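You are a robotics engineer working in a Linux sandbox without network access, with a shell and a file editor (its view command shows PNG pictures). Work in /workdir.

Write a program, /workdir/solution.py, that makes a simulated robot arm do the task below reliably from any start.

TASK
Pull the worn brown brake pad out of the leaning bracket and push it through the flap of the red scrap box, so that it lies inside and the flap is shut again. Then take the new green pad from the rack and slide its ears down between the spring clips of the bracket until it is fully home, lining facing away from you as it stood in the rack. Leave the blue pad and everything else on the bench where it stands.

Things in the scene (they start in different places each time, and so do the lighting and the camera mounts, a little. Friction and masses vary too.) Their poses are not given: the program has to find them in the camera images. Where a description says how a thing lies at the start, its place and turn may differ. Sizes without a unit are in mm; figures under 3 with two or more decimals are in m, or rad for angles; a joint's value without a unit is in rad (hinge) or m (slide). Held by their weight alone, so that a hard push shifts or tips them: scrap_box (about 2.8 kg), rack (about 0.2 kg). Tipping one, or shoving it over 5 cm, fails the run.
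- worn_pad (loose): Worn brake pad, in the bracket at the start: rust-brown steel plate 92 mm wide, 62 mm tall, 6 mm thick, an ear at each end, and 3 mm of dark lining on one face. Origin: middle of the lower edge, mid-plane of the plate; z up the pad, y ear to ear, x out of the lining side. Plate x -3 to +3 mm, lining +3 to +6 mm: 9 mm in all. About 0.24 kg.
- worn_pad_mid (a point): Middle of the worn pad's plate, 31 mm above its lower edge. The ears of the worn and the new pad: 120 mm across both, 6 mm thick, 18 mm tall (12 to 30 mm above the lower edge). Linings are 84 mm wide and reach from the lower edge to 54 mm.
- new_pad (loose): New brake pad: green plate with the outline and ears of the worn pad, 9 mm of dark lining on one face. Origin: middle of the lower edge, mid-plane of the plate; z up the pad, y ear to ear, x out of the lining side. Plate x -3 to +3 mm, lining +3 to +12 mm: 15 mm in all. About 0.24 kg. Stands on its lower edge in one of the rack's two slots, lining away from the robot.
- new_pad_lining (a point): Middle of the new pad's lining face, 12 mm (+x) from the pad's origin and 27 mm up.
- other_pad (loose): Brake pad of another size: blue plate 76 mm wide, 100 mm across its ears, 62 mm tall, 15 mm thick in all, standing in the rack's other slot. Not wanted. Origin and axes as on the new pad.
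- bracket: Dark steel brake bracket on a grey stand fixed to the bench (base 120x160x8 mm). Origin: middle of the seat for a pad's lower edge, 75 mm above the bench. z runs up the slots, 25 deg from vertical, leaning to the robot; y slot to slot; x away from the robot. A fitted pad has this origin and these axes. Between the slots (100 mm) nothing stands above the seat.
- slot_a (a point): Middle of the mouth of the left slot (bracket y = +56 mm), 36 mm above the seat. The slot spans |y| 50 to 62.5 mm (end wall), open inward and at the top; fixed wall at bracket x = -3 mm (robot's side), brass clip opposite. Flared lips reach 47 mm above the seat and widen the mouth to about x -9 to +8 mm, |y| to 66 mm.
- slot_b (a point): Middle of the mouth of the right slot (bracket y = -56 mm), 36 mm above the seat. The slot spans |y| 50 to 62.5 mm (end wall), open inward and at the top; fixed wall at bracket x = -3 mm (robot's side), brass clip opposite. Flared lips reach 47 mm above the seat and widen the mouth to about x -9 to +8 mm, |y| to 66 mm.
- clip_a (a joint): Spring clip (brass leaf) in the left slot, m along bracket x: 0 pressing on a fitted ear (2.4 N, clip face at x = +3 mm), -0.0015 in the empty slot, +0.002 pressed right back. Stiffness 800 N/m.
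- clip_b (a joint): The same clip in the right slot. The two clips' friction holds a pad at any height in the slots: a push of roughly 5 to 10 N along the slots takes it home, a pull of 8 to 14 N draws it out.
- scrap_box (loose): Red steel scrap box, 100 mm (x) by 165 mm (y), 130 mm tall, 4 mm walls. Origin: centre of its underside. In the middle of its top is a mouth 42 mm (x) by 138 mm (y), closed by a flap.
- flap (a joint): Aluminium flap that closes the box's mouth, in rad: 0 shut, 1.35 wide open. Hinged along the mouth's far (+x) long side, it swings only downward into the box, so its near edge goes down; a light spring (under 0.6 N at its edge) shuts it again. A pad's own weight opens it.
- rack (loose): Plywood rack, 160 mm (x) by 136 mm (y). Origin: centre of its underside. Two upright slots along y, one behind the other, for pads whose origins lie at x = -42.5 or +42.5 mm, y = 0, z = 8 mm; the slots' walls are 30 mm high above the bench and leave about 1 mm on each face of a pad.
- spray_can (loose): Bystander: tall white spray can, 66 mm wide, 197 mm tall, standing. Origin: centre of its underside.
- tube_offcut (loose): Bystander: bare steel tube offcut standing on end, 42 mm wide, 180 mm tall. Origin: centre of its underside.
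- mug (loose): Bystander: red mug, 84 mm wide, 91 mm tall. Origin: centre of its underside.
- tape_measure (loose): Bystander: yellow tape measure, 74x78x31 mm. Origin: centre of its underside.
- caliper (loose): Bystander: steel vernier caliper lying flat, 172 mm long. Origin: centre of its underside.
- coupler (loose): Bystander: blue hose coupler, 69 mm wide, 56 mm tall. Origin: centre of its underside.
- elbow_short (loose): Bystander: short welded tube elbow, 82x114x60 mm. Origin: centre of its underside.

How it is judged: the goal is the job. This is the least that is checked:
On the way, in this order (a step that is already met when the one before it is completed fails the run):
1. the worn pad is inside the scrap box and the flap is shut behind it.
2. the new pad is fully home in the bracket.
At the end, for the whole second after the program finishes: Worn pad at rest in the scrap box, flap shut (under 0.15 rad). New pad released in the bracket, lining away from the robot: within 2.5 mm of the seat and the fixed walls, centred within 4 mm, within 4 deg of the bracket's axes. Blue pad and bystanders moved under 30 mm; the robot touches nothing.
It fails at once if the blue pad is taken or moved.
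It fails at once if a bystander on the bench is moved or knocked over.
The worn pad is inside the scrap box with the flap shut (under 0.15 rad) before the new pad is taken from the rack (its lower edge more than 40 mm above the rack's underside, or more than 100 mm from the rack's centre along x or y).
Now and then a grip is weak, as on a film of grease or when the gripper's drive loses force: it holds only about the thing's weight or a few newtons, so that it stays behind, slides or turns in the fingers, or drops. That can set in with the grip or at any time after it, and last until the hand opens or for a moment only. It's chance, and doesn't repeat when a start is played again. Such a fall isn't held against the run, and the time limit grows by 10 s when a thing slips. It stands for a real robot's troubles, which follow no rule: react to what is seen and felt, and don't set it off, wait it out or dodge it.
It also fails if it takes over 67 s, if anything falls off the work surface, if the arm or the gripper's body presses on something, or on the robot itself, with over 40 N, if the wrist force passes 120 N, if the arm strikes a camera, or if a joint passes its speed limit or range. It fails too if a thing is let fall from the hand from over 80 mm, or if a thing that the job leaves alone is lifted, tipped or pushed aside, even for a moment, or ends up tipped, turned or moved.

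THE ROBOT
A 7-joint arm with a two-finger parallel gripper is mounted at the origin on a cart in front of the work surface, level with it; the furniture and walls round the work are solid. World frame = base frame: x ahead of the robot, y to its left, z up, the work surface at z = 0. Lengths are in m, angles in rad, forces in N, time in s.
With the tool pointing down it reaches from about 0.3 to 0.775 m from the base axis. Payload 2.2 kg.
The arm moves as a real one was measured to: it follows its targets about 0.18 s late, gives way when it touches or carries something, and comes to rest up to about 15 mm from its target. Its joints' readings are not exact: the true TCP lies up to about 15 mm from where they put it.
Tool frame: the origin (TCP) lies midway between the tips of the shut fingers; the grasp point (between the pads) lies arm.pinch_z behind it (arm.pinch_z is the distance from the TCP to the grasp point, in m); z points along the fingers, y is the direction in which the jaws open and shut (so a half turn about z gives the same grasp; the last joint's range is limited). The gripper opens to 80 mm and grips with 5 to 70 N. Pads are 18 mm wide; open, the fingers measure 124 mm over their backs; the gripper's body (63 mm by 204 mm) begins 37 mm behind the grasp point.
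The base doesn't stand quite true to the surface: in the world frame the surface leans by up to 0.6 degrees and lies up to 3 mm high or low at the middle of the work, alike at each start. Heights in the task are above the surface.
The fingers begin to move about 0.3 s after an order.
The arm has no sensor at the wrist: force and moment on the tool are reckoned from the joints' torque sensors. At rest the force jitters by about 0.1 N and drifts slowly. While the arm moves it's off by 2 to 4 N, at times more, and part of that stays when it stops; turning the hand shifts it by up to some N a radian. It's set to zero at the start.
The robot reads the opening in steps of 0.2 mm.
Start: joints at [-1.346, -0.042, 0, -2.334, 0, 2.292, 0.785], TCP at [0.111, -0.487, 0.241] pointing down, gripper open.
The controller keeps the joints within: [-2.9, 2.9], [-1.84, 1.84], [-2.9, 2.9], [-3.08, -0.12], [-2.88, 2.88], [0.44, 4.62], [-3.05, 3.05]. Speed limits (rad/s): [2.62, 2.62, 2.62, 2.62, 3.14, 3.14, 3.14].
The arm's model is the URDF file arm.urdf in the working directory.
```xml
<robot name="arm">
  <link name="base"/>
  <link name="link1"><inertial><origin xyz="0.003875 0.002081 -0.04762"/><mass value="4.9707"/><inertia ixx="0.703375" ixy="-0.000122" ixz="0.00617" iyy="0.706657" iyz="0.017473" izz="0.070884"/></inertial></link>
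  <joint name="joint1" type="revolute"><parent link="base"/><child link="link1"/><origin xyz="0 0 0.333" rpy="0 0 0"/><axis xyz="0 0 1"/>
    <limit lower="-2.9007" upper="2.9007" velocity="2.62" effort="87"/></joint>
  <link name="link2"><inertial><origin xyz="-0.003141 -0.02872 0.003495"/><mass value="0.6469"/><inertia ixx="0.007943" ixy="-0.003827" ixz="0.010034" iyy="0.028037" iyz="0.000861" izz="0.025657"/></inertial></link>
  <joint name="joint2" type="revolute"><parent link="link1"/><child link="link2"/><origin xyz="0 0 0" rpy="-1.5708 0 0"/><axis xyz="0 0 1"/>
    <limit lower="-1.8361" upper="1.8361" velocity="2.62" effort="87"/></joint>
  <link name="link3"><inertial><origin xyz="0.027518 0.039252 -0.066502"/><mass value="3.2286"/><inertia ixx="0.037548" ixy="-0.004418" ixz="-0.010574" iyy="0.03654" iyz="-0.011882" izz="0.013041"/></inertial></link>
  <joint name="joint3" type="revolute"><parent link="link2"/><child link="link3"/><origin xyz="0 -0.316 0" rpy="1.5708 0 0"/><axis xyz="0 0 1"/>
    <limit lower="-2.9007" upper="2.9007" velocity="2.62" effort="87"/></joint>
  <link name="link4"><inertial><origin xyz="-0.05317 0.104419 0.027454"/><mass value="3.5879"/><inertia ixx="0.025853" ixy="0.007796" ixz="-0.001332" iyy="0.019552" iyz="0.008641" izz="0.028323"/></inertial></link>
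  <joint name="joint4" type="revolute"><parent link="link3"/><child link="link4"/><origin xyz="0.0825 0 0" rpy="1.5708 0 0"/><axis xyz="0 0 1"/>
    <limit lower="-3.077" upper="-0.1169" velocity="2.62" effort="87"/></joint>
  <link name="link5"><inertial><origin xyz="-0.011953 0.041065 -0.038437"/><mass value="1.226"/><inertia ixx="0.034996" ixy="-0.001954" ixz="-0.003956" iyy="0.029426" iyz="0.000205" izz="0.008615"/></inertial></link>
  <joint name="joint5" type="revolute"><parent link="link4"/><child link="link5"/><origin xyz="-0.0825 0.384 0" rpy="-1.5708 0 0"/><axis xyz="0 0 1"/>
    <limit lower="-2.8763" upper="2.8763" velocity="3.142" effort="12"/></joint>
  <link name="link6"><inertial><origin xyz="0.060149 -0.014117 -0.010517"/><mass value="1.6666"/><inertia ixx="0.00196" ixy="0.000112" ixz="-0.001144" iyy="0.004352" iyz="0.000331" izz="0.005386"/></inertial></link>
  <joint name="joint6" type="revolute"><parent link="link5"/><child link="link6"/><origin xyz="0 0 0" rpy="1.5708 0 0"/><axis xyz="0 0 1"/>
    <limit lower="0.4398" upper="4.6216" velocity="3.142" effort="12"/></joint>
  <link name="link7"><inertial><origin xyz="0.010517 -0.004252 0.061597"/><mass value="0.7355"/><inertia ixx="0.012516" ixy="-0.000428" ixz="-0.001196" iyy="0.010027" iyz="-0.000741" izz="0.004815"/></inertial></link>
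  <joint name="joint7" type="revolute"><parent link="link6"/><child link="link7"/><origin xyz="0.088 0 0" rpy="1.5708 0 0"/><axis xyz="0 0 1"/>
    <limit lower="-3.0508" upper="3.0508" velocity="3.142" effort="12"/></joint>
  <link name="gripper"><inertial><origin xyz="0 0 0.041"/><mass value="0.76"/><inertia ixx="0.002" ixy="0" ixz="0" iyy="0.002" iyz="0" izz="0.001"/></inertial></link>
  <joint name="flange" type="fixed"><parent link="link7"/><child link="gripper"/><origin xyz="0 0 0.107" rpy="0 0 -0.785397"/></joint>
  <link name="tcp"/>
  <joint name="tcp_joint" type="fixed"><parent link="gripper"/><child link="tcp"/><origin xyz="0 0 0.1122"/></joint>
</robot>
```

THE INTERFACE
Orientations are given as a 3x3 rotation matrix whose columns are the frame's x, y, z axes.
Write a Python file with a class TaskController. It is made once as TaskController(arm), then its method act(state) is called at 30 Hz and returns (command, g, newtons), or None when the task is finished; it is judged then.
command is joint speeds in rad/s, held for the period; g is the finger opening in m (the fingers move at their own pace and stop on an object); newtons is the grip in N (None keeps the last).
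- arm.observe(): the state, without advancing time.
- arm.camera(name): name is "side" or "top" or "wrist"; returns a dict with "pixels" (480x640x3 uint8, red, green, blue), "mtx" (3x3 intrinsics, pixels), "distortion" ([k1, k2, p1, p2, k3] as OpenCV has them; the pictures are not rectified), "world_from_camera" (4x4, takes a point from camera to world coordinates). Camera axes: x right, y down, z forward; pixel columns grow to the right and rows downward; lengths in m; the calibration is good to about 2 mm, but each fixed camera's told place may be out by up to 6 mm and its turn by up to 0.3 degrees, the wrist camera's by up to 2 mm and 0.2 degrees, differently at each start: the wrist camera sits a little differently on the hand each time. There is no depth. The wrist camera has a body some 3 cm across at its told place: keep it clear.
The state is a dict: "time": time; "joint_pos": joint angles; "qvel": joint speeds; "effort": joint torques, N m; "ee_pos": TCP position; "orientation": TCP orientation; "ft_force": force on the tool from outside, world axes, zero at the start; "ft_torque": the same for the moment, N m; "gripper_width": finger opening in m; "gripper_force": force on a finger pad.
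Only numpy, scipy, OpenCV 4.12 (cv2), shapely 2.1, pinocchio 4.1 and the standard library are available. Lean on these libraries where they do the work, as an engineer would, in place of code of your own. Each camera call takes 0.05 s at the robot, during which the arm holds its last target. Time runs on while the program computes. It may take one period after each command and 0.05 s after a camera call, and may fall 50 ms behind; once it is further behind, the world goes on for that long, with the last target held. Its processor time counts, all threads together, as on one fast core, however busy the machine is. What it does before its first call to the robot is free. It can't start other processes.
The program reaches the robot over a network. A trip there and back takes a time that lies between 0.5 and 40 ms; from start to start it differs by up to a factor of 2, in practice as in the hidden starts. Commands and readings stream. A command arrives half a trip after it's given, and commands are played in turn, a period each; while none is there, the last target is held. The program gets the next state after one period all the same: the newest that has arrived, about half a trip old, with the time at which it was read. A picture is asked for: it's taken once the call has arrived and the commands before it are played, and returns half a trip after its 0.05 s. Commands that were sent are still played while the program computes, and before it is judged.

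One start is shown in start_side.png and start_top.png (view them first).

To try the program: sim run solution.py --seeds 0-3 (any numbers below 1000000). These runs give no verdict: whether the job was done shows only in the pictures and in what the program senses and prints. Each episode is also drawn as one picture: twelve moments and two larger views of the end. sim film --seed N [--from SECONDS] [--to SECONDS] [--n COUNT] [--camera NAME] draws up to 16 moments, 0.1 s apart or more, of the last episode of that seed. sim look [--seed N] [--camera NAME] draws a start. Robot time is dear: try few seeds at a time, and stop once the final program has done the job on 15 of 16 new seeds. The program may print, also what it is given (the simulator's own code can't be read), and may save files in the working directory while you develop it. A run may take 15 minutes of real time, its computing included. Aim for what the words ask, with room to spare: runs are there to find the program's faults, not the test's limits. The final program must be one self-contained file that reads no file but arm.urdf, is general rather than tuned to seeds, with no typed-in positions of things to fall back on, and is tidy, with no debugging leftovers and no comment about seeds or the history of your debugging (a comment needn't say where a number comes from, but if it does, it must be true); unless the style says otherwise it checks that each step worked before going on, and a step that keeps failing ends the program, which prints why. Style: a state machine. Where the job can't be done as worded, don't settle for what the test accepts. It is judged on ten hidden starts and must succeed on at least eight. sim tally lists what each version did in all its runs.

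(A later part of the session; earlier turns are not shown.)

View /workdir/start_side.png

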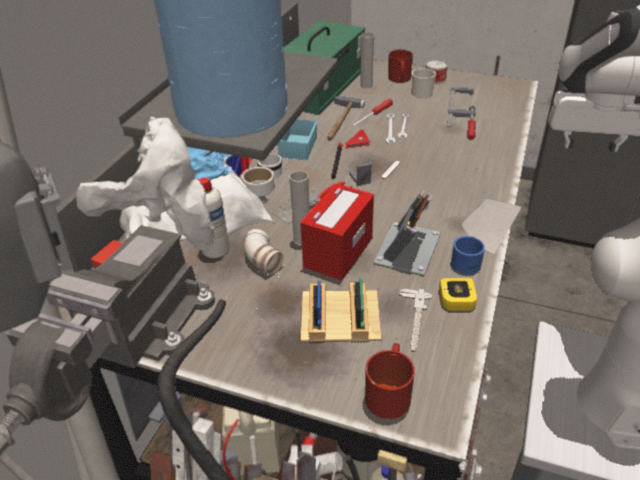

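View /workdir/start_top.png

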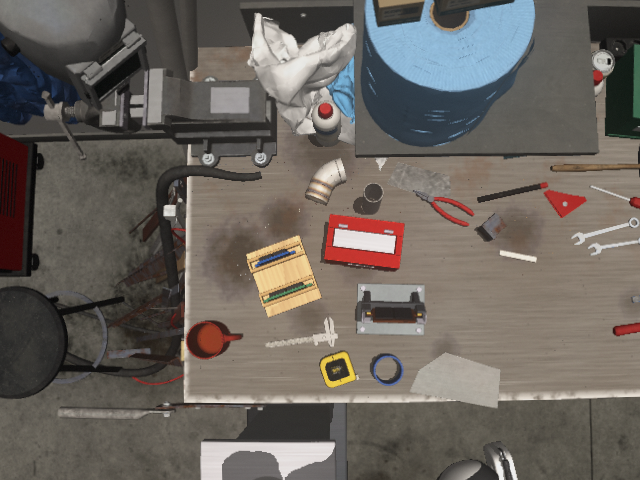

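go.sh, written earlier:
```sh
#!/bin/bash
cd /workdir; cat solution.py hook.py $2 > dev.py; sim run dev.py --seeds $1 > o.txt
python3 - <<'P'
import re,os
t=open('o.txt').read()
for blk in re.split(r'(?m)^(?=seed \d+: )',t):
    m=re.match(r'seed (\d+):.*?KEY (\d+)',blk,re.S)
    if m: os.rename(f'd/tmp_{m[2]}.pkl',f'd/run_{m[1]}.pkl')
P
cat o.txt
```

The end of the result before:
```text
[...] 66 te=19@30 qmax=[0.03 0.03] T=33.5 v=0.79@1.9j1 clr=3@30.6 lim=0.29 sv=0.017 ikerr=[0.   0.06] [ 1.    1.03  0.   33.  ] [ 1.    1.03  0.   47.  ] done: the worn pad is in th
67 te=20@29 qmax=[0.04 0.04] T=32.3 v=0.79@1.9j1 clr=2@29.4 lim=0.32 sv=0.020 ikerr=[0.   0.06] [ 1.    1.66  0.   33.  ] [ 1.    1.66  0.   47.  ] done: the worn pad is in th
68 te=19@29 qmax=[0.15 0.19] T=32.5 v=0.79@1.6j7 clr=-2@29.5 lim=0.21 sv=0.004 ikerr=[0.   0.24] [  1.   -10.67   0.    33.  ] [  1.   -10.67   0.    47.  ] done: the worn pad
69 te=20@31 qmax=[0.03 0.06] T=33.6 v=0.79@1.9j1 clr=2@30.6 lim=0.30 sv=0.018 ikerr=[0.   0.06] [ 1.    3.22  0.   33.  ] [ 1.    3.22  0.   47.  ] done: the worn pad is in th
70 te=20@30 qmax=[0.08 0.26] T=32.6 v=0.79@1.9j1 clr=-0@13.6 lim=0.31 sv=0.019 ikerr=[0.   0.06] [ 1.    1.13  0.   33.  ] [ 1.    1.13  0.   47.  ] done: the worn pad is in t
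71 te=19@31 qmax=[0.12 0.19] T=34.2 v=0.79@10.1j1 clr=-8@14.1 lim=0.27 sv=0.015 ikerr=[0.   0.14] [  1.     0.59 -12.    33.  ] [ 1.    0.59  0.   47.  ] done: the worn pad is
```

```bash
cd /workdir; python3 - <<'E'
import pickle,numpy as np
print(np.array([l[1][:2,3] for l in pickle.load(open('d/lay.pkl','rb'))])[24:32].round(2))
exec(open('ed.py').read())
rep("(can, 1.1,","(can, 1.3,")
rep("    layers = [(brown(im), [(1, 0","    layers = [(brown(im) * reddish(im), [(1, 0")
save()
E
sed -i 's/range(24,72,6)/range(0,72,8)/; s/ims\[i:i+6\]/ims[i:i+8]/; s/im\[115:390,165:515\]/im[170:340,165:515]/; s/0,(255,0,255),1,cv2/0,(255,0,255),2,cv2/' t7.py; OMP_NUM_THREADS=1 python3 t7.py; OMP_NUM_THREADS=1 python3 - <<'E'
import os;os.chdir('/workdir')
t=open('t8.py').read()
t=t.replace("c.kin.ik=ik2","c.kin.ik=ik2;c.bed_in=lambda:c.back_off(c.bracket);st=c.stroke;c.stroke=lambda a,l,*r:st(a,l-.012*(r[-1]==14),*r)")
open('t8.py','w').write(t)
E
OMP_NUM_THREADS=1 python3 t8.py > dry.txt; awk '{split($0,a,"clr=");split($0,b,"te=");split($0,c," v="); if (a[2]+0<14|| b[2]+0>7 || c[2]+0>.9 || $0 !~ /done/) print}' dry.txt | cut -c1-190
```

View /workdir/m.png

```text
[[ 0.46  0.32]
 [ 0.56 -0.28]
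 [ 0.46  0.3 ]
 [ 0.47  0.3 ]
 [ 0.48 -0.17]
 [ 0.57  0.02]
 [ 0.46  0.3 ]
 [ 0.47  0.31]]
[(6, array([1.41, 0.94, 1.17])), (13, array([1.42, 0.88, 1.19])), (15, array([1.4 , 0.91, 1.16])), (26, array([1.42, 0.87, 1.19])), (35, array([1.43, 0.8 , 1.17])), (42, array([1.42, 0.86, 1.23])), (54, array([1.41, 0.9 , 1.18])), (58, array([1.41, 0.87, 1.23])), (69, array([1.41, 0.91, 1.16])), (70, array([1.41, 0.88, 1.24])), (71, array([1.44, 0.86, 0.71]))]
[1.39 0.8  0.71] [0.17 0.19 0.2  0.2  0.21] [1, 10, 24, 47, 52, 70, 71]
20 te=7@24 qmax=[0.18 1.37] T=31.4 v=0.79@1.8j7 clr=9@22.0 lim=0.51 sv=0.061 ikerr=[0.   0.23] [  1.  20. -28.  33.] [ 1. 20.  0. 47.] done: the worn pad is in the box and the
24 te=7@23 qmax=[0.05 0.04] T=29.9 v=0.79@1.5j1 clr=10@12.2 lim=0.49 sv=0.037 ikerr=[0.   0.05] [  1.     0.39 -12.    33.  ] [ 1.    0.39  0.   47.  ] done: the worn pad is in the box and t
31 te=6@24 qmax=[0.11 0.93] T=31.5 v=0.79@2.0j7 clr=8@21.4 lim=0.42 sv=0.070 ikerr=[0.   0.13] [ 1.  0.  0. 45.] [ 1.  0.  0. 47.] done: the worn pad is in the box and the
54 te=6@23 qmax=[0.19 0.26] T=30.0 v=0.79@1.6j7 clr=-9@13.6 lim=0.22 sv=0.005 ikerr=[0.   0.23] [  1.   -10.59   0.    33.  ] [  1.   -10.59   0.    47.  ] done: the worn pad is in the box a
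62 te=7@24 qmax=[0.25 0.24] T=31.1 v=0.79@1.7j7 clr=5@23.4 lim=0.46 sv=0.028 ikerr=[0.   0.27] [  1. -12.  12.  33.] [  1. -12.   0.  47.] done: the worn pad is in the box and the
71 te=7@26 qmax=[0.65 0.53] T=31.4 v=0.94@4.4j5 clr=15@19.6 lim=0.30 sv=0.021 ikerr=[0.01 0.56] [  1.   0. -12.  33.] [ 1.  0.  0. 47.] done: the worn pad is in the box and the
```

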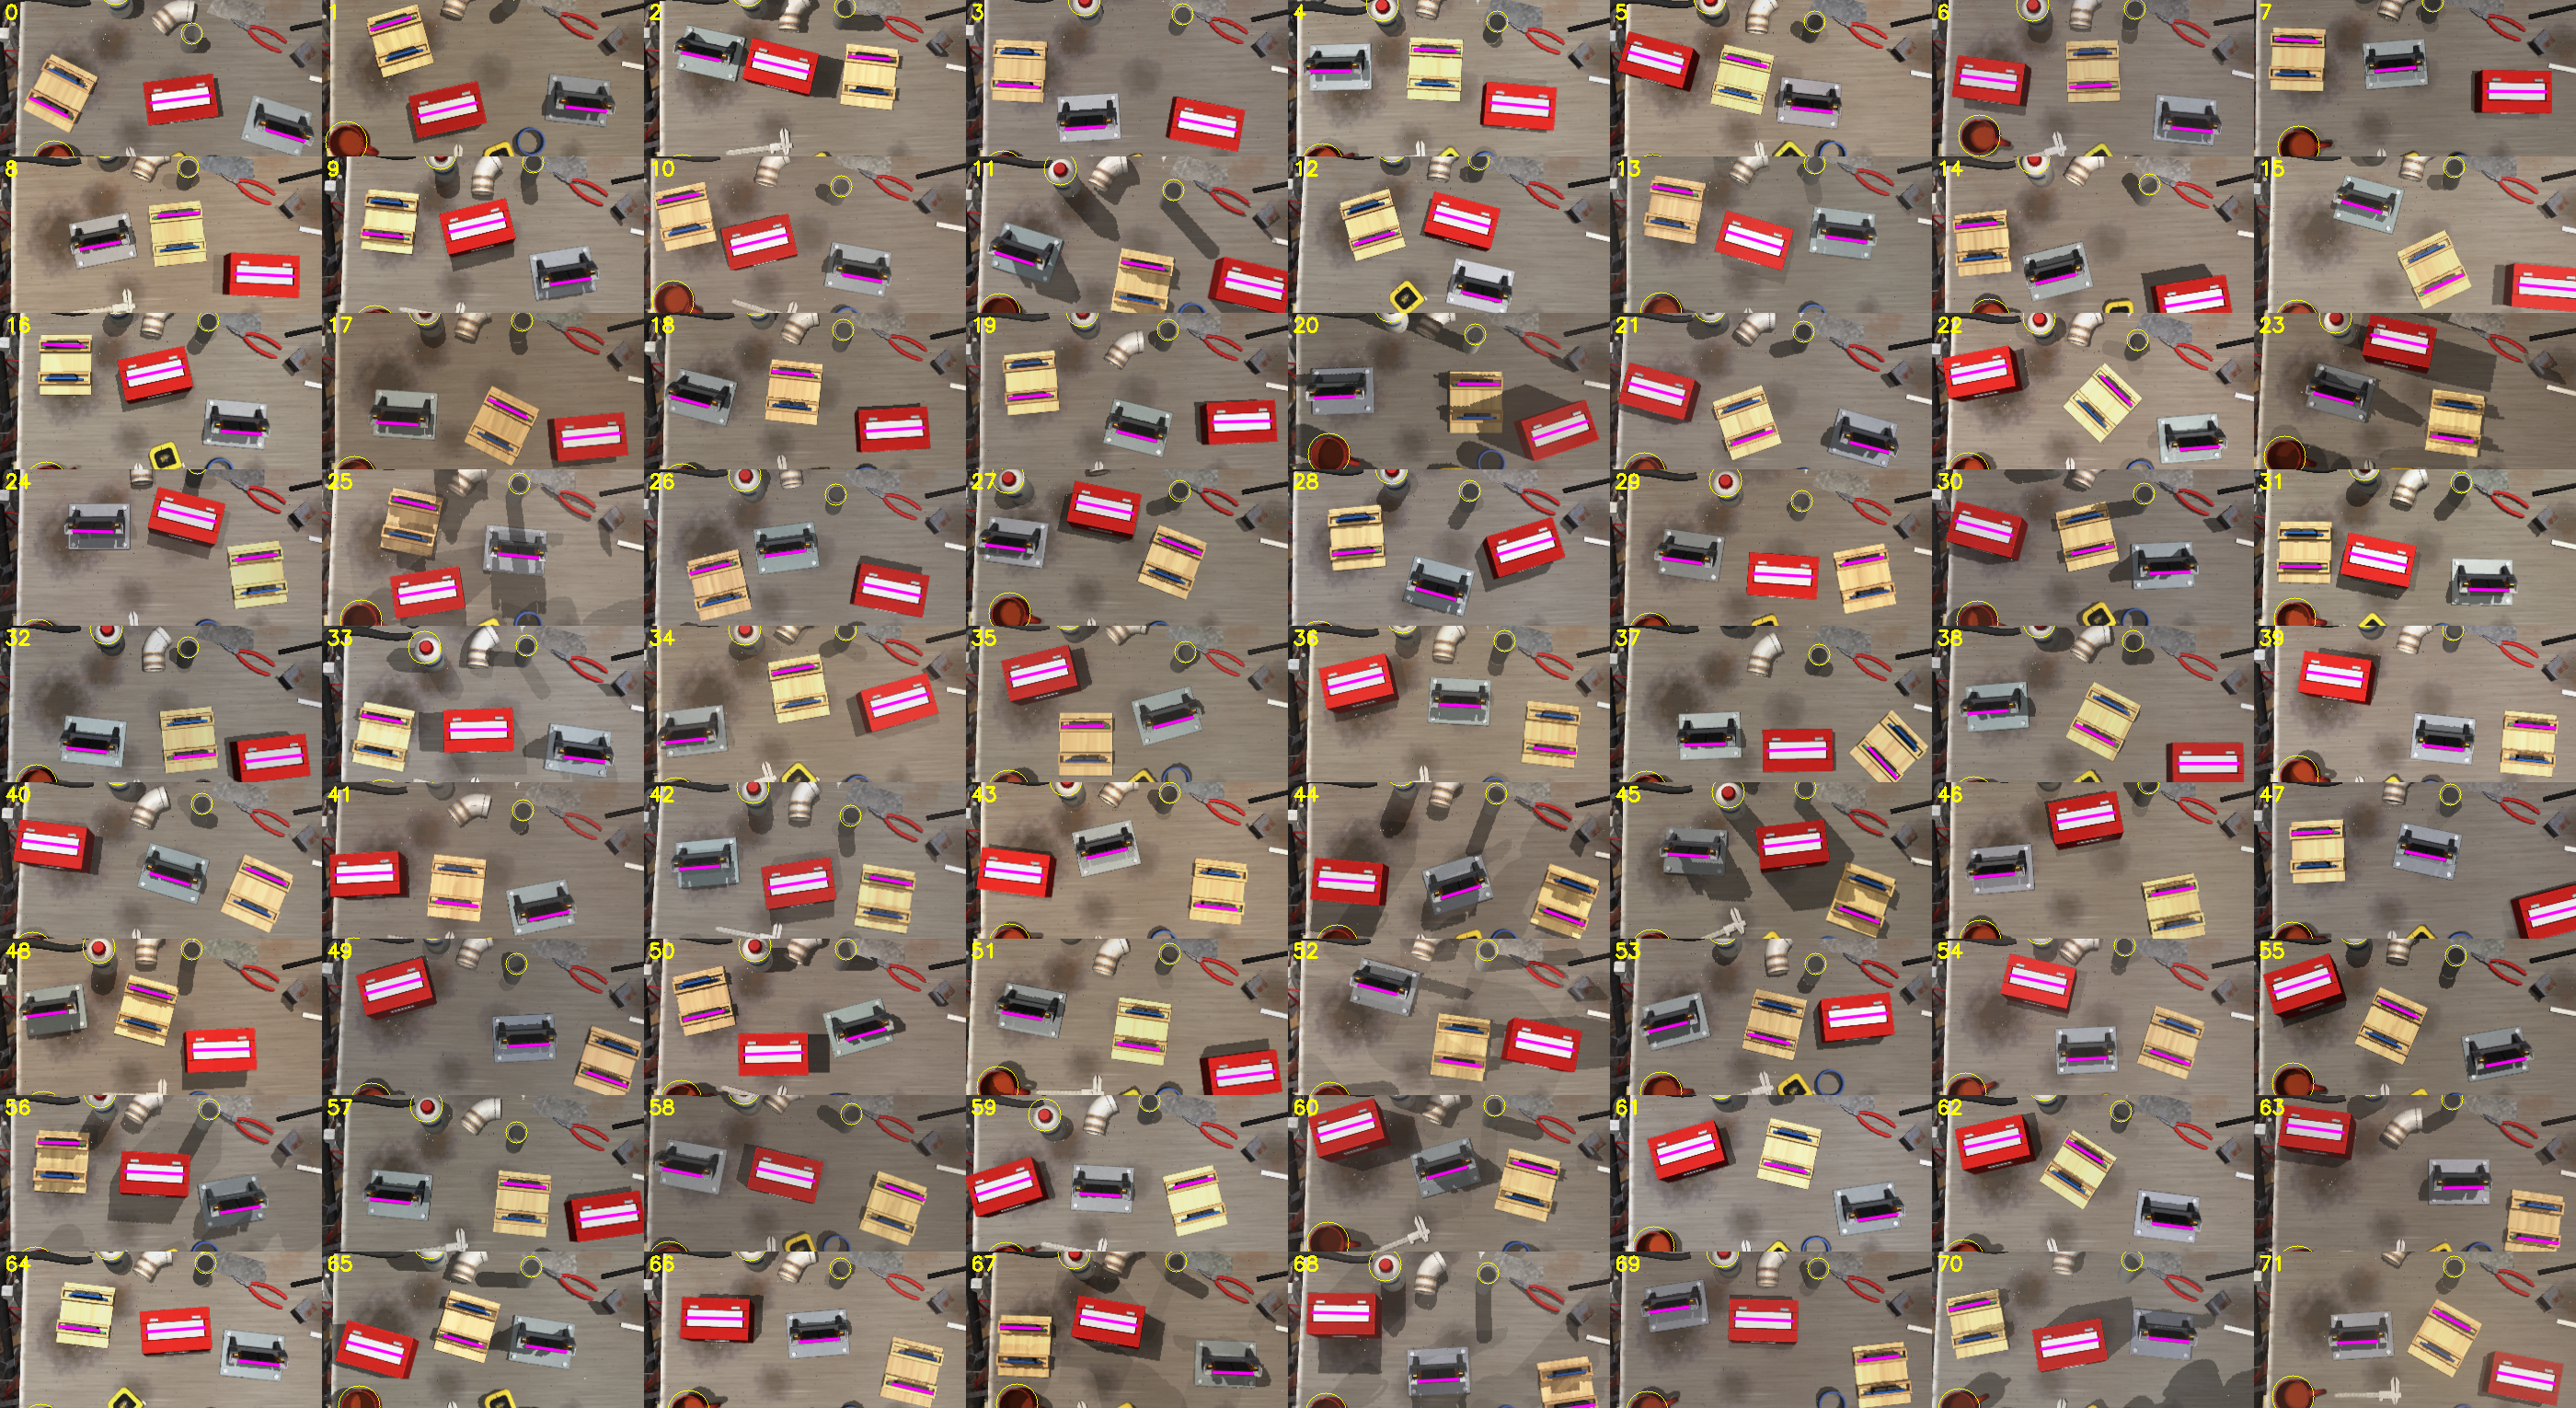

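```bash
cd /workdir; python3 - <<'E'
exec(open('ed.py').read())
rep("np.arange(-.66, .40, CELL)","np.arange(-.66, .26, CELL)")
sub("    found = [(find_tube","\n\n# ----","""    found = [(find_tube(view), .1, [(.021, .18)]), (mug, .55, [(.044, .091)]),
             (can, 1.3, [(.033, .165), (.026, .18), (.015, .197)])]
    return [(centre, *size) for (score, centre), least, sizes in found if score > least for size in sizes]
""")
rep("""    def close_on(""","""    def grip_failing(self, fixtures):
        \"\"\"Whether the pad is seen to slip, or the fingers are felt to have lost their force.\"\"\"
        slid = self.check_grip(fixtures)
        return slid is None or slid > SLIP_MM or self.state["gripper_force"] < .8 * self.squeeze

    def close_on(""")
rep("""        slid = self.check_grip(SLOTS)
        if slid is None or slid > SLIP_MM:
""","""        if self.grip_failing(SLOTS):
""")
rep("""        made = yield from self.stroke(UP, .012, .04, 4)
        slid = self.check_grip(RACK_SLOT)
        if slid is None or slid > SLIP_MM:
            yield from self.stroke(-UP, max(made - (slid or 0) * 1e-3, .001), .04, 2)
""","""        made = yield from self.stroke(UP, .012, .04, 4)
        if self.grip_failing(RACK_SLOT):
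            yield from self.stroke(-UP, max(made, .001), .04, 1)
""")
rep("""        return None if offset[2] < 1.4 and abs(offset[0]) < 2 and abs(turn).max() < 2.5 else self.press_home
""","""        # A pad that a second firm push did not move is on its seat, and what is left is the camera's error.
        home = offset[2] < 1.4 or self.last_offset - .5 < offset[2] < 2.5
        self.last_offset = offset[2]
        return None if home and abs(offset[0]) < 2 and abs(turn).max() < 2.5 else self.press_home
""")
rep("        self.machine = self.run()","        self.last_offset = np.inf   # how high the new pad stood at the last check, mm\n        self.machine = self.run()")
save()
E
OMP_NUM_THREADS=1 python3 t7.py >/dev/null; OMP_NUM_THREADS=1 python3 t8.py > dry.txt; awk '{split($0,a,"clr=");split($0,b,"te=");split($0,c," v="); if (a[2]+0<14|| b[2]+0>7 || c[2]+0>.9 || $0 !~ /done/) print}' dry.txt | cut -c1-190
cat > brief.sh <<'E'
grep -v "fit .* a=\(0.9\|0.8\|1.0\)\|KEY\|printed\|survey\|learn_seat\|drawn" o.txt | sed 's/np.float64//g; s/peaks (forces.*limit)//' | cut -c1-150
E
for s in 20 23 54 62 71 31 22 24; do echo -n "$s,"; done > /dev/null; ./go.sh 20,23,54,62,71,31,22,24 >/dev/null; bash brief.sh;  python3 gf.py 20 23 54 62 71 31 22 24
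```

```text
20 te=7@24 qmax=[0.18 1.37] T=31.4 v=0.79@1.8j7 clr=9@22.0 lim=0.51 sv=0.061 ikerr=[0.   0.23] [  1.  20. -28.  33.] [ 1. 20.  0. 47.] done: the worn pad is in the box and the
24 te=7@23 qmax=[0.05 0.04] T=29.9 v=0.79@1.5j1 clr=10@12.2 lim=0.49 sv=0.037 ikerr=[0.   0.05] [  1.     0.39 -12.    33.  ] [ 1.    0.39  0.   47.  ] done: the worn pad is in the box and t
31 te=6@24 qmax=[0.11 0.93] T=31.5 v=0.79@2.0j7 clr=8@21.4 lim=0.42 sv=0.070 ikerr=[0.   0.13] [ 1.  0.  0. 45.] [ 1.  0.  0. 47.] done: the worn pad is in the box and the
54 te=6@23 qmax=[0.19 0.26] T=30.0 v=0.79@1.6j7 clr=5@12.4 lim=0.22 sv=0.005 ikerr=[0.   0.23] [  1.   -10.59   0.    33.  ] [  1.   -10.59   0.    47.  ] done: the worn pad is in the box an
62 te=8@26 qmax=[0.84 0.54] T=30.3 v=1.06@25.3j5 clr=18@20.5 lim=0.00 sv=0.022 ikerr=[0.02 0.63] [ -1. -20.  16.  33.] [ -1. -20.   0.  47.] done: the worn pad is in the box and the
71 te=7@26 qmax=[0.65 0.53] T=31.4 v=0.94@4.4j5 clr=15@19.6 lim=0.30 sv=0.021 ikerr=[0.01 0.56] [  1.   0. -12.  33.] [ 1.  0.  0. 47.] done: the worn pad is in the box and the
seed 20: ran (38.43 s, 0.88 s of it while the program computed)
  : {'wrist_N': 30.57, 'joint_speed': 0.55}
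          Grasp(side=1, roll=(0.3490658503988659), along=-0.028, height=0.033)
          Grasp(side=1, roll=(0.3490658503988659), along=0.0, height=0.047)
    [  6.1 s] pull_worn
    [ 10.4 s] post_worn
          fit 13.9 worn pad n=1 a=0.75 [ 0.  -2.  -2.5] [-3.1  1.2  0. ]
    [ 13.9 s] the worn pad has slid 6 mm in the fingers
    [ 16.1 s] letting go 71 mm above the box's floor
    [ 18.7 s] check_box
    [ 19.3 s] check_box
    [ 19.5 s] lift_new
    [ 27.1 s] insert_new
    [ 35.8 s] check_seat
    [ 37.1 s] the new pad is off the worn one's place by [ 0.1  0.2 -0.2] mm and [-0.2 -0.6  0. ] degrees
    [ 37.1 s] done: the worn pad is in the box and the new pad is home
seed 23: ran (33.12 s, 0.77 s of it while the program computed)
  : {'wrist_N': 14.76, 'joint_speed': 0.51}
          Grasp(side=1, roll=(0.0902379288398911), along=0.0, height=0.033)
          Grasp(side=1, roll=(0.0902379288398911), along=0.0, height=0.047)
    [  5.4 s] pull_worn
    [  8.7 s] post_worn
    [ 13.8 s] the worn pad is held up in the mouth
    [ 15.0 s] post_worn
    [ 19.4 s] the worn pad is held up in the mouth
    [ 20.6 s] post_worn
    [ 25.1 s] the worn pad is held up in the mouth
    [ 26.2 s] post_worn
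    [ 30.7 s] the worn pad is held up in the mouth
    [ 31.8 s] stopped: post_worn was tried 4 times without getting further
seed 54: ran (34.23 s, 0.84 s of it while the program computed)
  : {'wrist_N': 15.84, 'joint_speed': 0.56}
          Grasp(side=1, roll=(-0.1848630437609801), along=0.0, height=0.033)
          Grasp(side=1, roll=(-0.1848630437609801), along=0.0, height=0.047)
    [  6.2 s] pull_worn
    [  9.7 s] post_worn
    [ 14.7 s] the worn pad is held up in the mouth
    [ 15.9 s] post_worn
    [ 20.4 s] the worn pad is held up in the mouth
    [ 21.6 s] post_worn
    [ 26.1 s] the worn pad is held up in the mouth
    [ 27.3 s] post_worn
    [ 31.8 s] the worn pad is held up in the mouth
    [ 32.9 s] stopped: post_worn was tried 4 times without getting further
seed 62: ran (38.05 s, 0.88 s of it while the program computed)
  : {'wrist_N': 30.13, 'joint_speed': 0.73}
          Grasp(side=-1, roll=(-0.3490658503988659), along=0.016, height=0.033)
          Grasp(side=-1, roll=(-0.3490658503988659), along=0.0, height=0.047)
    [  5.7 s] pull_worn
    [ 10.2 s] post_worn
    [ 15.6 s] letting go 73 mm above the box's floor
    [ 18.1 s] check_box
    [ 18.3 s] lift_new
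    [ 25.7 s] insert_new
    [ 35.2 s] check_seat
    [ 36.7 s] the new pad is off the worn one's place by [ 0.1 -2.3 -0.4] mm and [ 0.2 -0.7 -0.1] degrees
    [ 36.7 s] done: the worn pad is in the box and the new pad is home
seed 71: ran (37.7 s, 0.8 s of it while the program computed)
  : {'wrist_N': 33.98, 'joint_speed': 0.72}
          Grasp(side=1, roll=(0.0), along=-0.012, height=0.033)
          Grasp(side=1, roll=(0.0), along=0.0, height=0.047)
    [  6.3 s] pull_worn
    [  9.8 s] post_worn
    [ 15.1 s] letting go 71 mm above the box's floor
    [ 17.7 s] check_box
    [ 17.9 s] lift_new
    [ 25.6 s] insert_new
    [ 34.8 s] check_seat
    [ 36.4 s] the new pad is off the worn one's place by [ 0.1 -1.6 -0.1] mm and [ 0.2 -1.  -0.1] degrees
    [ 36.4 s] done: the worn pad is in the box and the new pad is home
seed 31: ran (37.85 s, 0.93 s of it while the program computed)
  : {'wrist_N': 29.65, 'joint_speed': 0.56}
          Grasp(side=1, roll=(0.0), along=0.0, height=0.045)
          Grasp(side=1, roll=(0.0), along=0.0, height=0.047)
    [  6.6 s] pull_worn
    [ 10.7 s] post_worn
    [ 16.2 s] letting go 74 mm above the box's floor
    [ 18.7 s] check_box
    [ 18.9 s] lift_new
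          fit 25.2 new pad n=1 a=0.78 [ 0.6  0.8 -1.1] [0.5 0.1 0. ]
    [ 26.4 s] insert_new
    [ 35.3 s] check_seat
    [ 36.5 s] the new pad is off the worn one's place by [-0.5 -0.8 -0.1] mm and [-0.3 -0.3  0.1] degrees
    [ 36.5 s] done: the worn pad is in the box and the new pad is home
seed 22: ran (38.92 s, 0.8 s of it while the program computed)
  : {'wrist_N': 25.26, 'joint_speed': 0.56}
          Grasp(side=1, roll=(0.20943951023931956), along=-0.012, height=0.033)
          Grasp(side=1, roll=(0.2094395102393196), along=0.0, height=0.047)
    [  6.8 s] pull_worn
    [ 10.9 s] post_worn
    [ 16.4 s] letting go 72 mm above the box's floor
    [ 19.0 s] check_box
    [ 19.2 s] lift_new
    [ 27.1 s] insert_new
    [ 36.3 s] check_seat
    [ 37.6 s] the new pad is off the worn one's place by [ 0.2 -0.6  0.8] mm and [0.  0.2 0. ] degrees
    [ 37.6 s] done: the worn pad is in the box and the new pad is home
seed 24: ran (34.38 s, 0.78 s of it while the program computed)
  : {'wrist_N': 16.47, 'joint_speed': 0.52}
          Grasp(side=1, roll=(0.006791361992978684), along=-0.012, height=0.033)
          Grasp(side=1, roll=(0.006791361992978684), along=0.0, height=0.047)
    [  5.4 s] pull_worn
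    [  9.7 s] post_worn
    [ 14.8 s] the worn pad is held up in the mouth
    [ 16.0 s] post_worn
    [ 20.5 s] the worn pad is held up in the mouth
    [ 21.7 s] post_worn
    [ 26.2 s] the worn pad is held up in the mouth
    [ 27.4 s] post_worn
    [ 31.9 s] the worn pad is held up in the mouth
    [ 33.1 s] stopped: post_worn was tried 4 times without getting further
8 run
20 8.3:65N/8.5 13.5:29N/8.6 13.6:24N/8.6 13.6:65N/8.2 15.9:69N/8.2 15.9:68N/8.2 16.1:70N/8.2 | 25.9:65N/14.6 33.5:18N/14.9 |
23 7.4:65N/8.3 13.7:69N/8.2 14.0:67N/8.2 19.1:74N/8.2 19.1:67N/8.2 19.4:69N/8.2 19.6:67N/8.2 24.7:77N/8.2 24.7:67N/8.2 25.0:70N/8.2 25.2:67N/8.2 30.3:78N/8.2 30.3:67N/8.2 30.6:70N/8.2 30.8:67N/8.2
54 8.3:65N/8.5 14.3:69N/8.5 14.4:67N/8.5 14.5:69N/8.5 14.8:68N/8.5 20.0:72N/8.5 20.1:67N/8.5 20.2:69N/8.5 20.5:69N/8.5 25.7:72N/8.5 25.8:67N/8.5 25.9:69N/8.5 26.2:68N/8.5 31.4:73N/8.5 31.4:67N/8.5 31.7:69N/8.5 31.9:68N/8.5
62 7.7:65N/8.5 | 24.6:65N/14.6 32.8:18N/14.9 |
71 8.5:65N/8.3 | 24.5:65N/14.6 32.4:18N/14.9 |
31 8.6:65N/8.3 10.0:37N/8.5 10.1:19N/8.8 10.1:65N/8.2 15.8:71N/8.0 16.0:69N/8.0 | 25.2:65N/14.4 32.9:18N/14.8 |
22 8.8:65N/8.5 | 26.0:65N/14.6 33.9:18N/14.9 |
24 7.4:65N/8.5 14.4:76N/8.5 14.5:66N/8.5 14.7:70N/8.5 14.9:67N/8.5 20.1:78N/8.5 20.2:66N/8.5 20.4:69N/8.5 20.6:68N/8.5 25.8:78N/8.5 25.9:66N/8.5 26.1:70N/8.5 26.3:68N/8.5 31.5:77N/8.5 31.6:66N/8.5 31.8:70N/8.5 32.0:67N/8.5
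```

```bash
cd /workdir; cat > t14.py <<'E'
from solution import *
import pickle
np.set_printoptions(precision=1,suppress=True,linewidth=200)
for s in(23,24,54,0,2,4,31,20):
    L=pickle.load(open(f'd/run_{s}.pkl','rb'));f=[f for f in L['fits'] if f['name']=='scrap box'][0];B=f['T']@shift(z=.13)
    log=[l for l in L['log'] if f['t']+.7<l['time']<f['t']+3.3]
    print(s)
    for l in log[24::6]:
        T=inv(B)@pose(l['orientation'],l['ee_pos']);print('  ',round(l['time'],1),T[:3,3]*1e3,(inv(B)@l['goal'])[:3,3]*1e3,np.degrees(T[0,2]).round(1),(l['ft_force']-log[0]['ft_force'])@B[:3,:3],round(l['gripper_width']*1e3,1),round(l['gripper_force']))
lay=pickle.load(open('d/lay.pkl','rb'))
for s,(b,k,g,cy) in enumerate(lay):
    G=Grasp(1,0,0,.047).on(WORN)
    def c(p,r):
        F=b@pose(rot('y',-np.radians(p))@rot('x',np.radians(r)),(0,-.026*np.sin(np.radians(r)),.122))@shift(z=-.047)@G
        return int(1e3*clearance(F,cy,[]))
    if c(0,0)<16: print(s,[[c(p,r) for r in(-28,-20,-10,0,10,20,28)] for p in(0,6)])
E
python3 t14.py
```

```text
23
   13.1 [-10.6  -0.1  22.2] [-7.9 -0.2 15.8] 11.8 [-0.5  1.1  1.1] 8.2 65
   13.3 [-7.8 -0.1  9.6] [-5.4 -0.2  4.1] 11.8 [ 0.  -0.4  0.9] 8.2 65
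   13.5 [-5.9  0.3  1.7] [-3.1 -0.2 -6.3] 11.8 [-7.6 -0.8  8.9] 8.2 67
   13.7 [-5.9  0.3  1.5] [-2.9 -0.2 -7.5] 11.8 [-8.5 -0.8 12.1] 8.2 69
   13.9 [-5.9  0.3  1.4] [-6.5  0.3  4. ] 11.8 [-8.7 -1.  14.1] 8.2 70
   14.1 [-6.7  0.4  8.9] [-8.9  0.3 15.5] 11.7 [-0.3  0.1 -0.1] 8.2 65
   14.3 [-9.4  0.9 21.8] [-11.4   0.3  27.2] 11.7 [-0.4  0.8 -0.1] 8.2 65
   14.5 [-11.6   1.1  32.9] [-13.9   0.3  39. ] 11.8 [0.2 1.1 0.6] 8.2 65
   14.7 [-14.    0.7  45.1] [-16.4   0.3  50.7] 11.8 [ 0.6  0.3 -1. ] 8.2 65
24
   14.1 [-10.6  -0.6  26. ] [-8.5 -0.1 18.9] 11.9 [-0.1  0.8  0.7] 8.5 65
   14.3 [-9.1 -0.4 12.7] [-6.  -0.1  7.2] 11.7 [-0.9  0.7 -1.2] 8.5 65
   14.5 [-6.1 -0.6  3.4] [-3.6 -0.1 -4.3] 11.8 [-8.2  2.3  8.8] 8.5 66
   14.7 [-6.1 -0.6  3.3] [-3.1 -0.1 -6.6] 11.8 [-7.8  2.  11.9] 8.5 68
   14.9 [-6.1 -0.6  3.1] [-6.7 -0.6  5.7] 11.8 [-9.1  2.2 15.4] 8.5 70
   15.1 [-6.7 -0.5 10.2] [-9.1 -0.6 17.2] 11.8 [-0.5  1.  -1.4] 8.5 65
   15.3 [-9.4 -0.2 23.8] [-11.6  -0.6  29. ] 11.8 [0.1 1.7 0.3] 8.5 65
   15.5 [-11.7   0.1  34.5] [-14.1  -0.6  40.7] 11.8 [-0.6  0.4 -1.2] 8.5 65
   15.7 [-13.9   0.3  46.7] [-16.6  -0.6  52.5] 11.9 [-0.   0.4 -1.4] 8.5 65
54
   14.1 [-10.6  -0.3  20.9] [-7.7 -1.  14.9] 11.6 [-0.2  0.4  0.3] 8.5 65
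   14.2 [-7.5 -0.3  8.5] [-5.2 -1.   3.2] 11.6 [-0.9 -0.1  1. ] 8.5 65
   14.4 [-6.  -0.5  4.4] [-3.2 -1.  -6.3] 11.6 [-6.5 -0.7 10.2] 8.5 68
   14.7 [-6.1 -0.5  3.9] [-3.2 -1.  -6.3] 11.6 [-8.2 -1.2 17.2] 8.5 71
   14.8 [-6.4 -0.6  4.5] [-7.4 -0.5 10.3] 11.5 [1.1 0.2 4.1] 8.5 68
   15.1 [-7.  -1.1 15.7] [-9.9 -0.5 22. ] 11.6 [-0.4 -1.  -1.3] 8.5 65
   15.2 [-10.2  -0.8  28.1] [-12.4  -0.5  33.7] 11.6 [-0.2 -0.6  0.1] 8.5 65
   15.4 [-12.2  -1.2  39.2] [-14.9  -0.5  45.5] 11.6 [-0.7  0.2 -0.3] 8.5 65
   15.7 [-14.7  -1.3  51.2] [-17.3  -0.5  56.9] 11.6 [-0.9 -0.7 -0.1] 8.5 65
0
   14.8 [-2.  -0.5 25.9] [-2.  -1.1 18.6] 0.2 [ 0.3 -1.3  0.8] 8.3 65
   15.1 [-1.5 -0.5 12.7] [-2.  -1.1  6.6] 0.1 [-0.2 -1.5  1.3] 8.3 65
   15.2 [-1.5 -0.3  1.6] [-2.  -1.1 -4.9] 0.0 [ 0.1 -1.3  1. ] 8.3 65
   15.4 [-1.4 -0.3 -8.9] [-2.  -1.1 -8. ] 0.0 [-0.4 -1.   0.3] 8.3 66
   15.7 [-1.9 -0.3 -9.2] [-2.  -1.1 -8. ] -0.0 [-1.3 -1.1  1.1] 8.9 12
   15.8 [-1.7 -0.2 -9.2] [-2.  -1.1 -8. ] 0.0 [ 4.  -3.4 -2.3] 10.8 6
   16.1 [-1.4 -0.2 -9.2] [-2.  -1.1 -8. ] 0.0 [ 2.5 -1.4  0.8] 11.6 10
   16.2 [-1.4 -0.2 -9.2] [-2.  -1.1 -8. ] 0.0 [ 2.7 -1.3  0.7] 11.6 10
   16.4 [-1.4 -0.2 -9.2] [-2.  -1.1 -8. ] 0.1 [-0.8 -0.9  4. ] 8.5 1
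2
   13.7 [-2.2 -1.1 25.7] [-2.  -0.1 18.5] 0.2 [ 0.8 -0.1  1. ] 8.3 65
   13.9 [-2.1 -1.  12.2] [-2.  -0.1  6.5] 0.0 [0.6 0.2 1.1] 8.3 65
   14.1 [-2.2 -0.9  1.1] [-2.  -0.1 -5. ] -0.1 [0.1 0.2 1. ] 8.3 65
   14.3 [-1.8 -0.9 -7.7] [-2.  -0.1 -8. ] 0.0 [-1.4  0.5  2.2] 8.3 67
   14.5 [-2.  -0.9 -7.8] [-2.  -0.1 -8. ] 0.0 [-1.3  0.1  2.6] 8.9 12
   14.7 [-2.8 -0.8 -7.9] [-2.  -0.1 -8. ] -0.2 [-2.7 -1.7  2.8] 11.5 7
   14.9 [-2.8 -0.8 -7.9] [-2.  -0.1 -8. ] -0.2 [-2.  -1.4  5.1] 11.5 10
   15.1 [-2.8 -0.8 -7.9] [-2.  -0.1 -8. ] -0.2 [-2.1 -1.4  5. ] 11.5 10
   15.3 [-2.7 -0.8 -7.8] [-2.  -0.1 -8. ] -0.2 [0.3 0.2 4.6] 5.8 1
4
   20.9 [-1.7  0.4 27.4] [-2.   0.3 20. ] 0.2 [-0.5  0.3  2.3] 8.5 65
   21.1 [-2.2  0.6 14. ] [-2.   0.3  8. ] 0.0 [-1.9  0.8  2.6] 8.5 65
   21.3 [-2.   0.3  2.3] [-2.   0.3 -3.8] 0.0 [-0.9 -0.1  1.9] 8.5 65
   21.5 [-1.7  0.  -7.6] [-2.   0.3 -8. ] 0.1 [-0.5  1.   2.8] 8.5 66
   21.7 [-1.8  0.1 -8.1] [-2.   0.3 -8. ] 0.1 [-0.7  0.9  3.1] 8.9 13
   21.9 [-1.5  0.2 -8. ] [-2.   0.3 -8. ] 0.1 [ 2.  -1.8  1.9] 10.5 9
   22.1 [-1.5  0.2 -8. ] [-2.   0.3 -8. ] 0.1 [0.4 1.1 6. ] 10.7 10
   22.3 [-1.5  0.2 -8. ] [-2.   0.3 -8. ] 0.1 [0.4 1.2 6.1] 10.7 10
   22.5 [-1.5  0.2 -8. ] [-2.   0.3 -8. ] 0.1 [0.3 1.2 6.2] 10.7 10
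31
   15.3 [-2.1 -0.1 25.9] [-2.  -0.4 18.6] 0.2 [ 1.4 -1.2  1.8] 8.0 65
   15.5 [-1.6  0.1 13. ] [-2.  -0.4  6.6] 0.1 [ 0.4 -1.3  0.9] 8.0 65
   15.7 [-1.9  0.3  1.3] [-2.  -0.4 -4.9] -0.0 [ 0.2 -1.4  0.3] 8.0 65
   15.9 [-1.7  0.4 -5.3] [-2.  -0.4 -8. ] 0.1 [-2.3 -2.2  4. ] 8.0 69
   16.1 [-1.8  0.4 -5.3] [-2.  -0.4 -8. ] 0.1 [-1.7 -2.1  4. ] 8.0 69
   16.3 [-2.1  0.4 -5.5] [-1.8  0.4 -5.3] 0.0 [-2.3 -2.   5.6] 8.8 15
   16.5 [-2.1  0.4 -5.5] [-1.8  0.4 -5.3] 0.0 [-2.7 -2.   5. ] 8.8 15
   16.7 [-3.3  0.4 -5.4] [-1.8  0.4 -5.3] -0.2 [-3.9 -2.3  5.4] 11.9 3
   16.9 [-3.3  0.4 -5.4] [-1.8  0.4 -5.3] -0.2 [-4.2 -2.3  5.7] 11.9 3
20
   15.4 [-1.9 -0.4 32.2] [-2.  -0.5 25.1] 2.5 [-0.2  0.9  0.8] 8.2 65
   15.6 [-2.2  0.3 19.3] [-2.  -0.5 13.1] 2.5 [-1.2  1.7  1.1] 8.2 65
   15.8 [-1.9 -0.6  6.9] [-2.  -0.5  1.1] 2.6 [0.8 1.1 1.2] 8.2 65
   16.0 [-0.1 -0.6 -2.4] [-2.  -0.5 -7.8] 2.6 [0.2 0.4 1.2] 8.2 65
   16.2 [ 0.4  0.1 -6.9] [-2.  -0.5 -8. ] 2.6 [2.2 1.1 0.5] 8.9 11
   16.4 [ 0.4  0.2 -7.2] [-2.  -0.5 -8. ] 2.6 [2.2 0.5 1.8] 8.8 12
   16.6 [ 1.1  0.4 -7.1] [-2.  -0.5 -8. ] 2.6 [1.4 0.3 5.2] 11.5 10
   16.8 [ 1.1  0.4 -7.1] [-2.  -0.5 -8. ] 2.6 [1.5 0.5 5.2] 11.5 10
   17.0 [ 1.1  0.4 -7.1] [-2.  -0.5 -8. ] 2.6 [1.1 0.7 5.3] 11.5 10
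12 [[17, 14, 14, 14, 14, 14, 15], [23, 20, 19, 19, 19, 20, 21]]
23 [[-16, -1, -1, 0, 0, 8, 16], [-14, -2, 3, 4, 6, 13, 21]]
24 [[-5, -9, -11, -11, -9, -6, -4], [1, 0, -2, -1, 0, 1, 4]]
45 [[35, 25, 13, 1, -6, -7, -7], [37, 27, 15, 5, -1, -2, -2]]
54 [[-10, -12, -14, -12, -9, -6, 0], [-2, -4, -5, -1, -1, 1, 5]]
```

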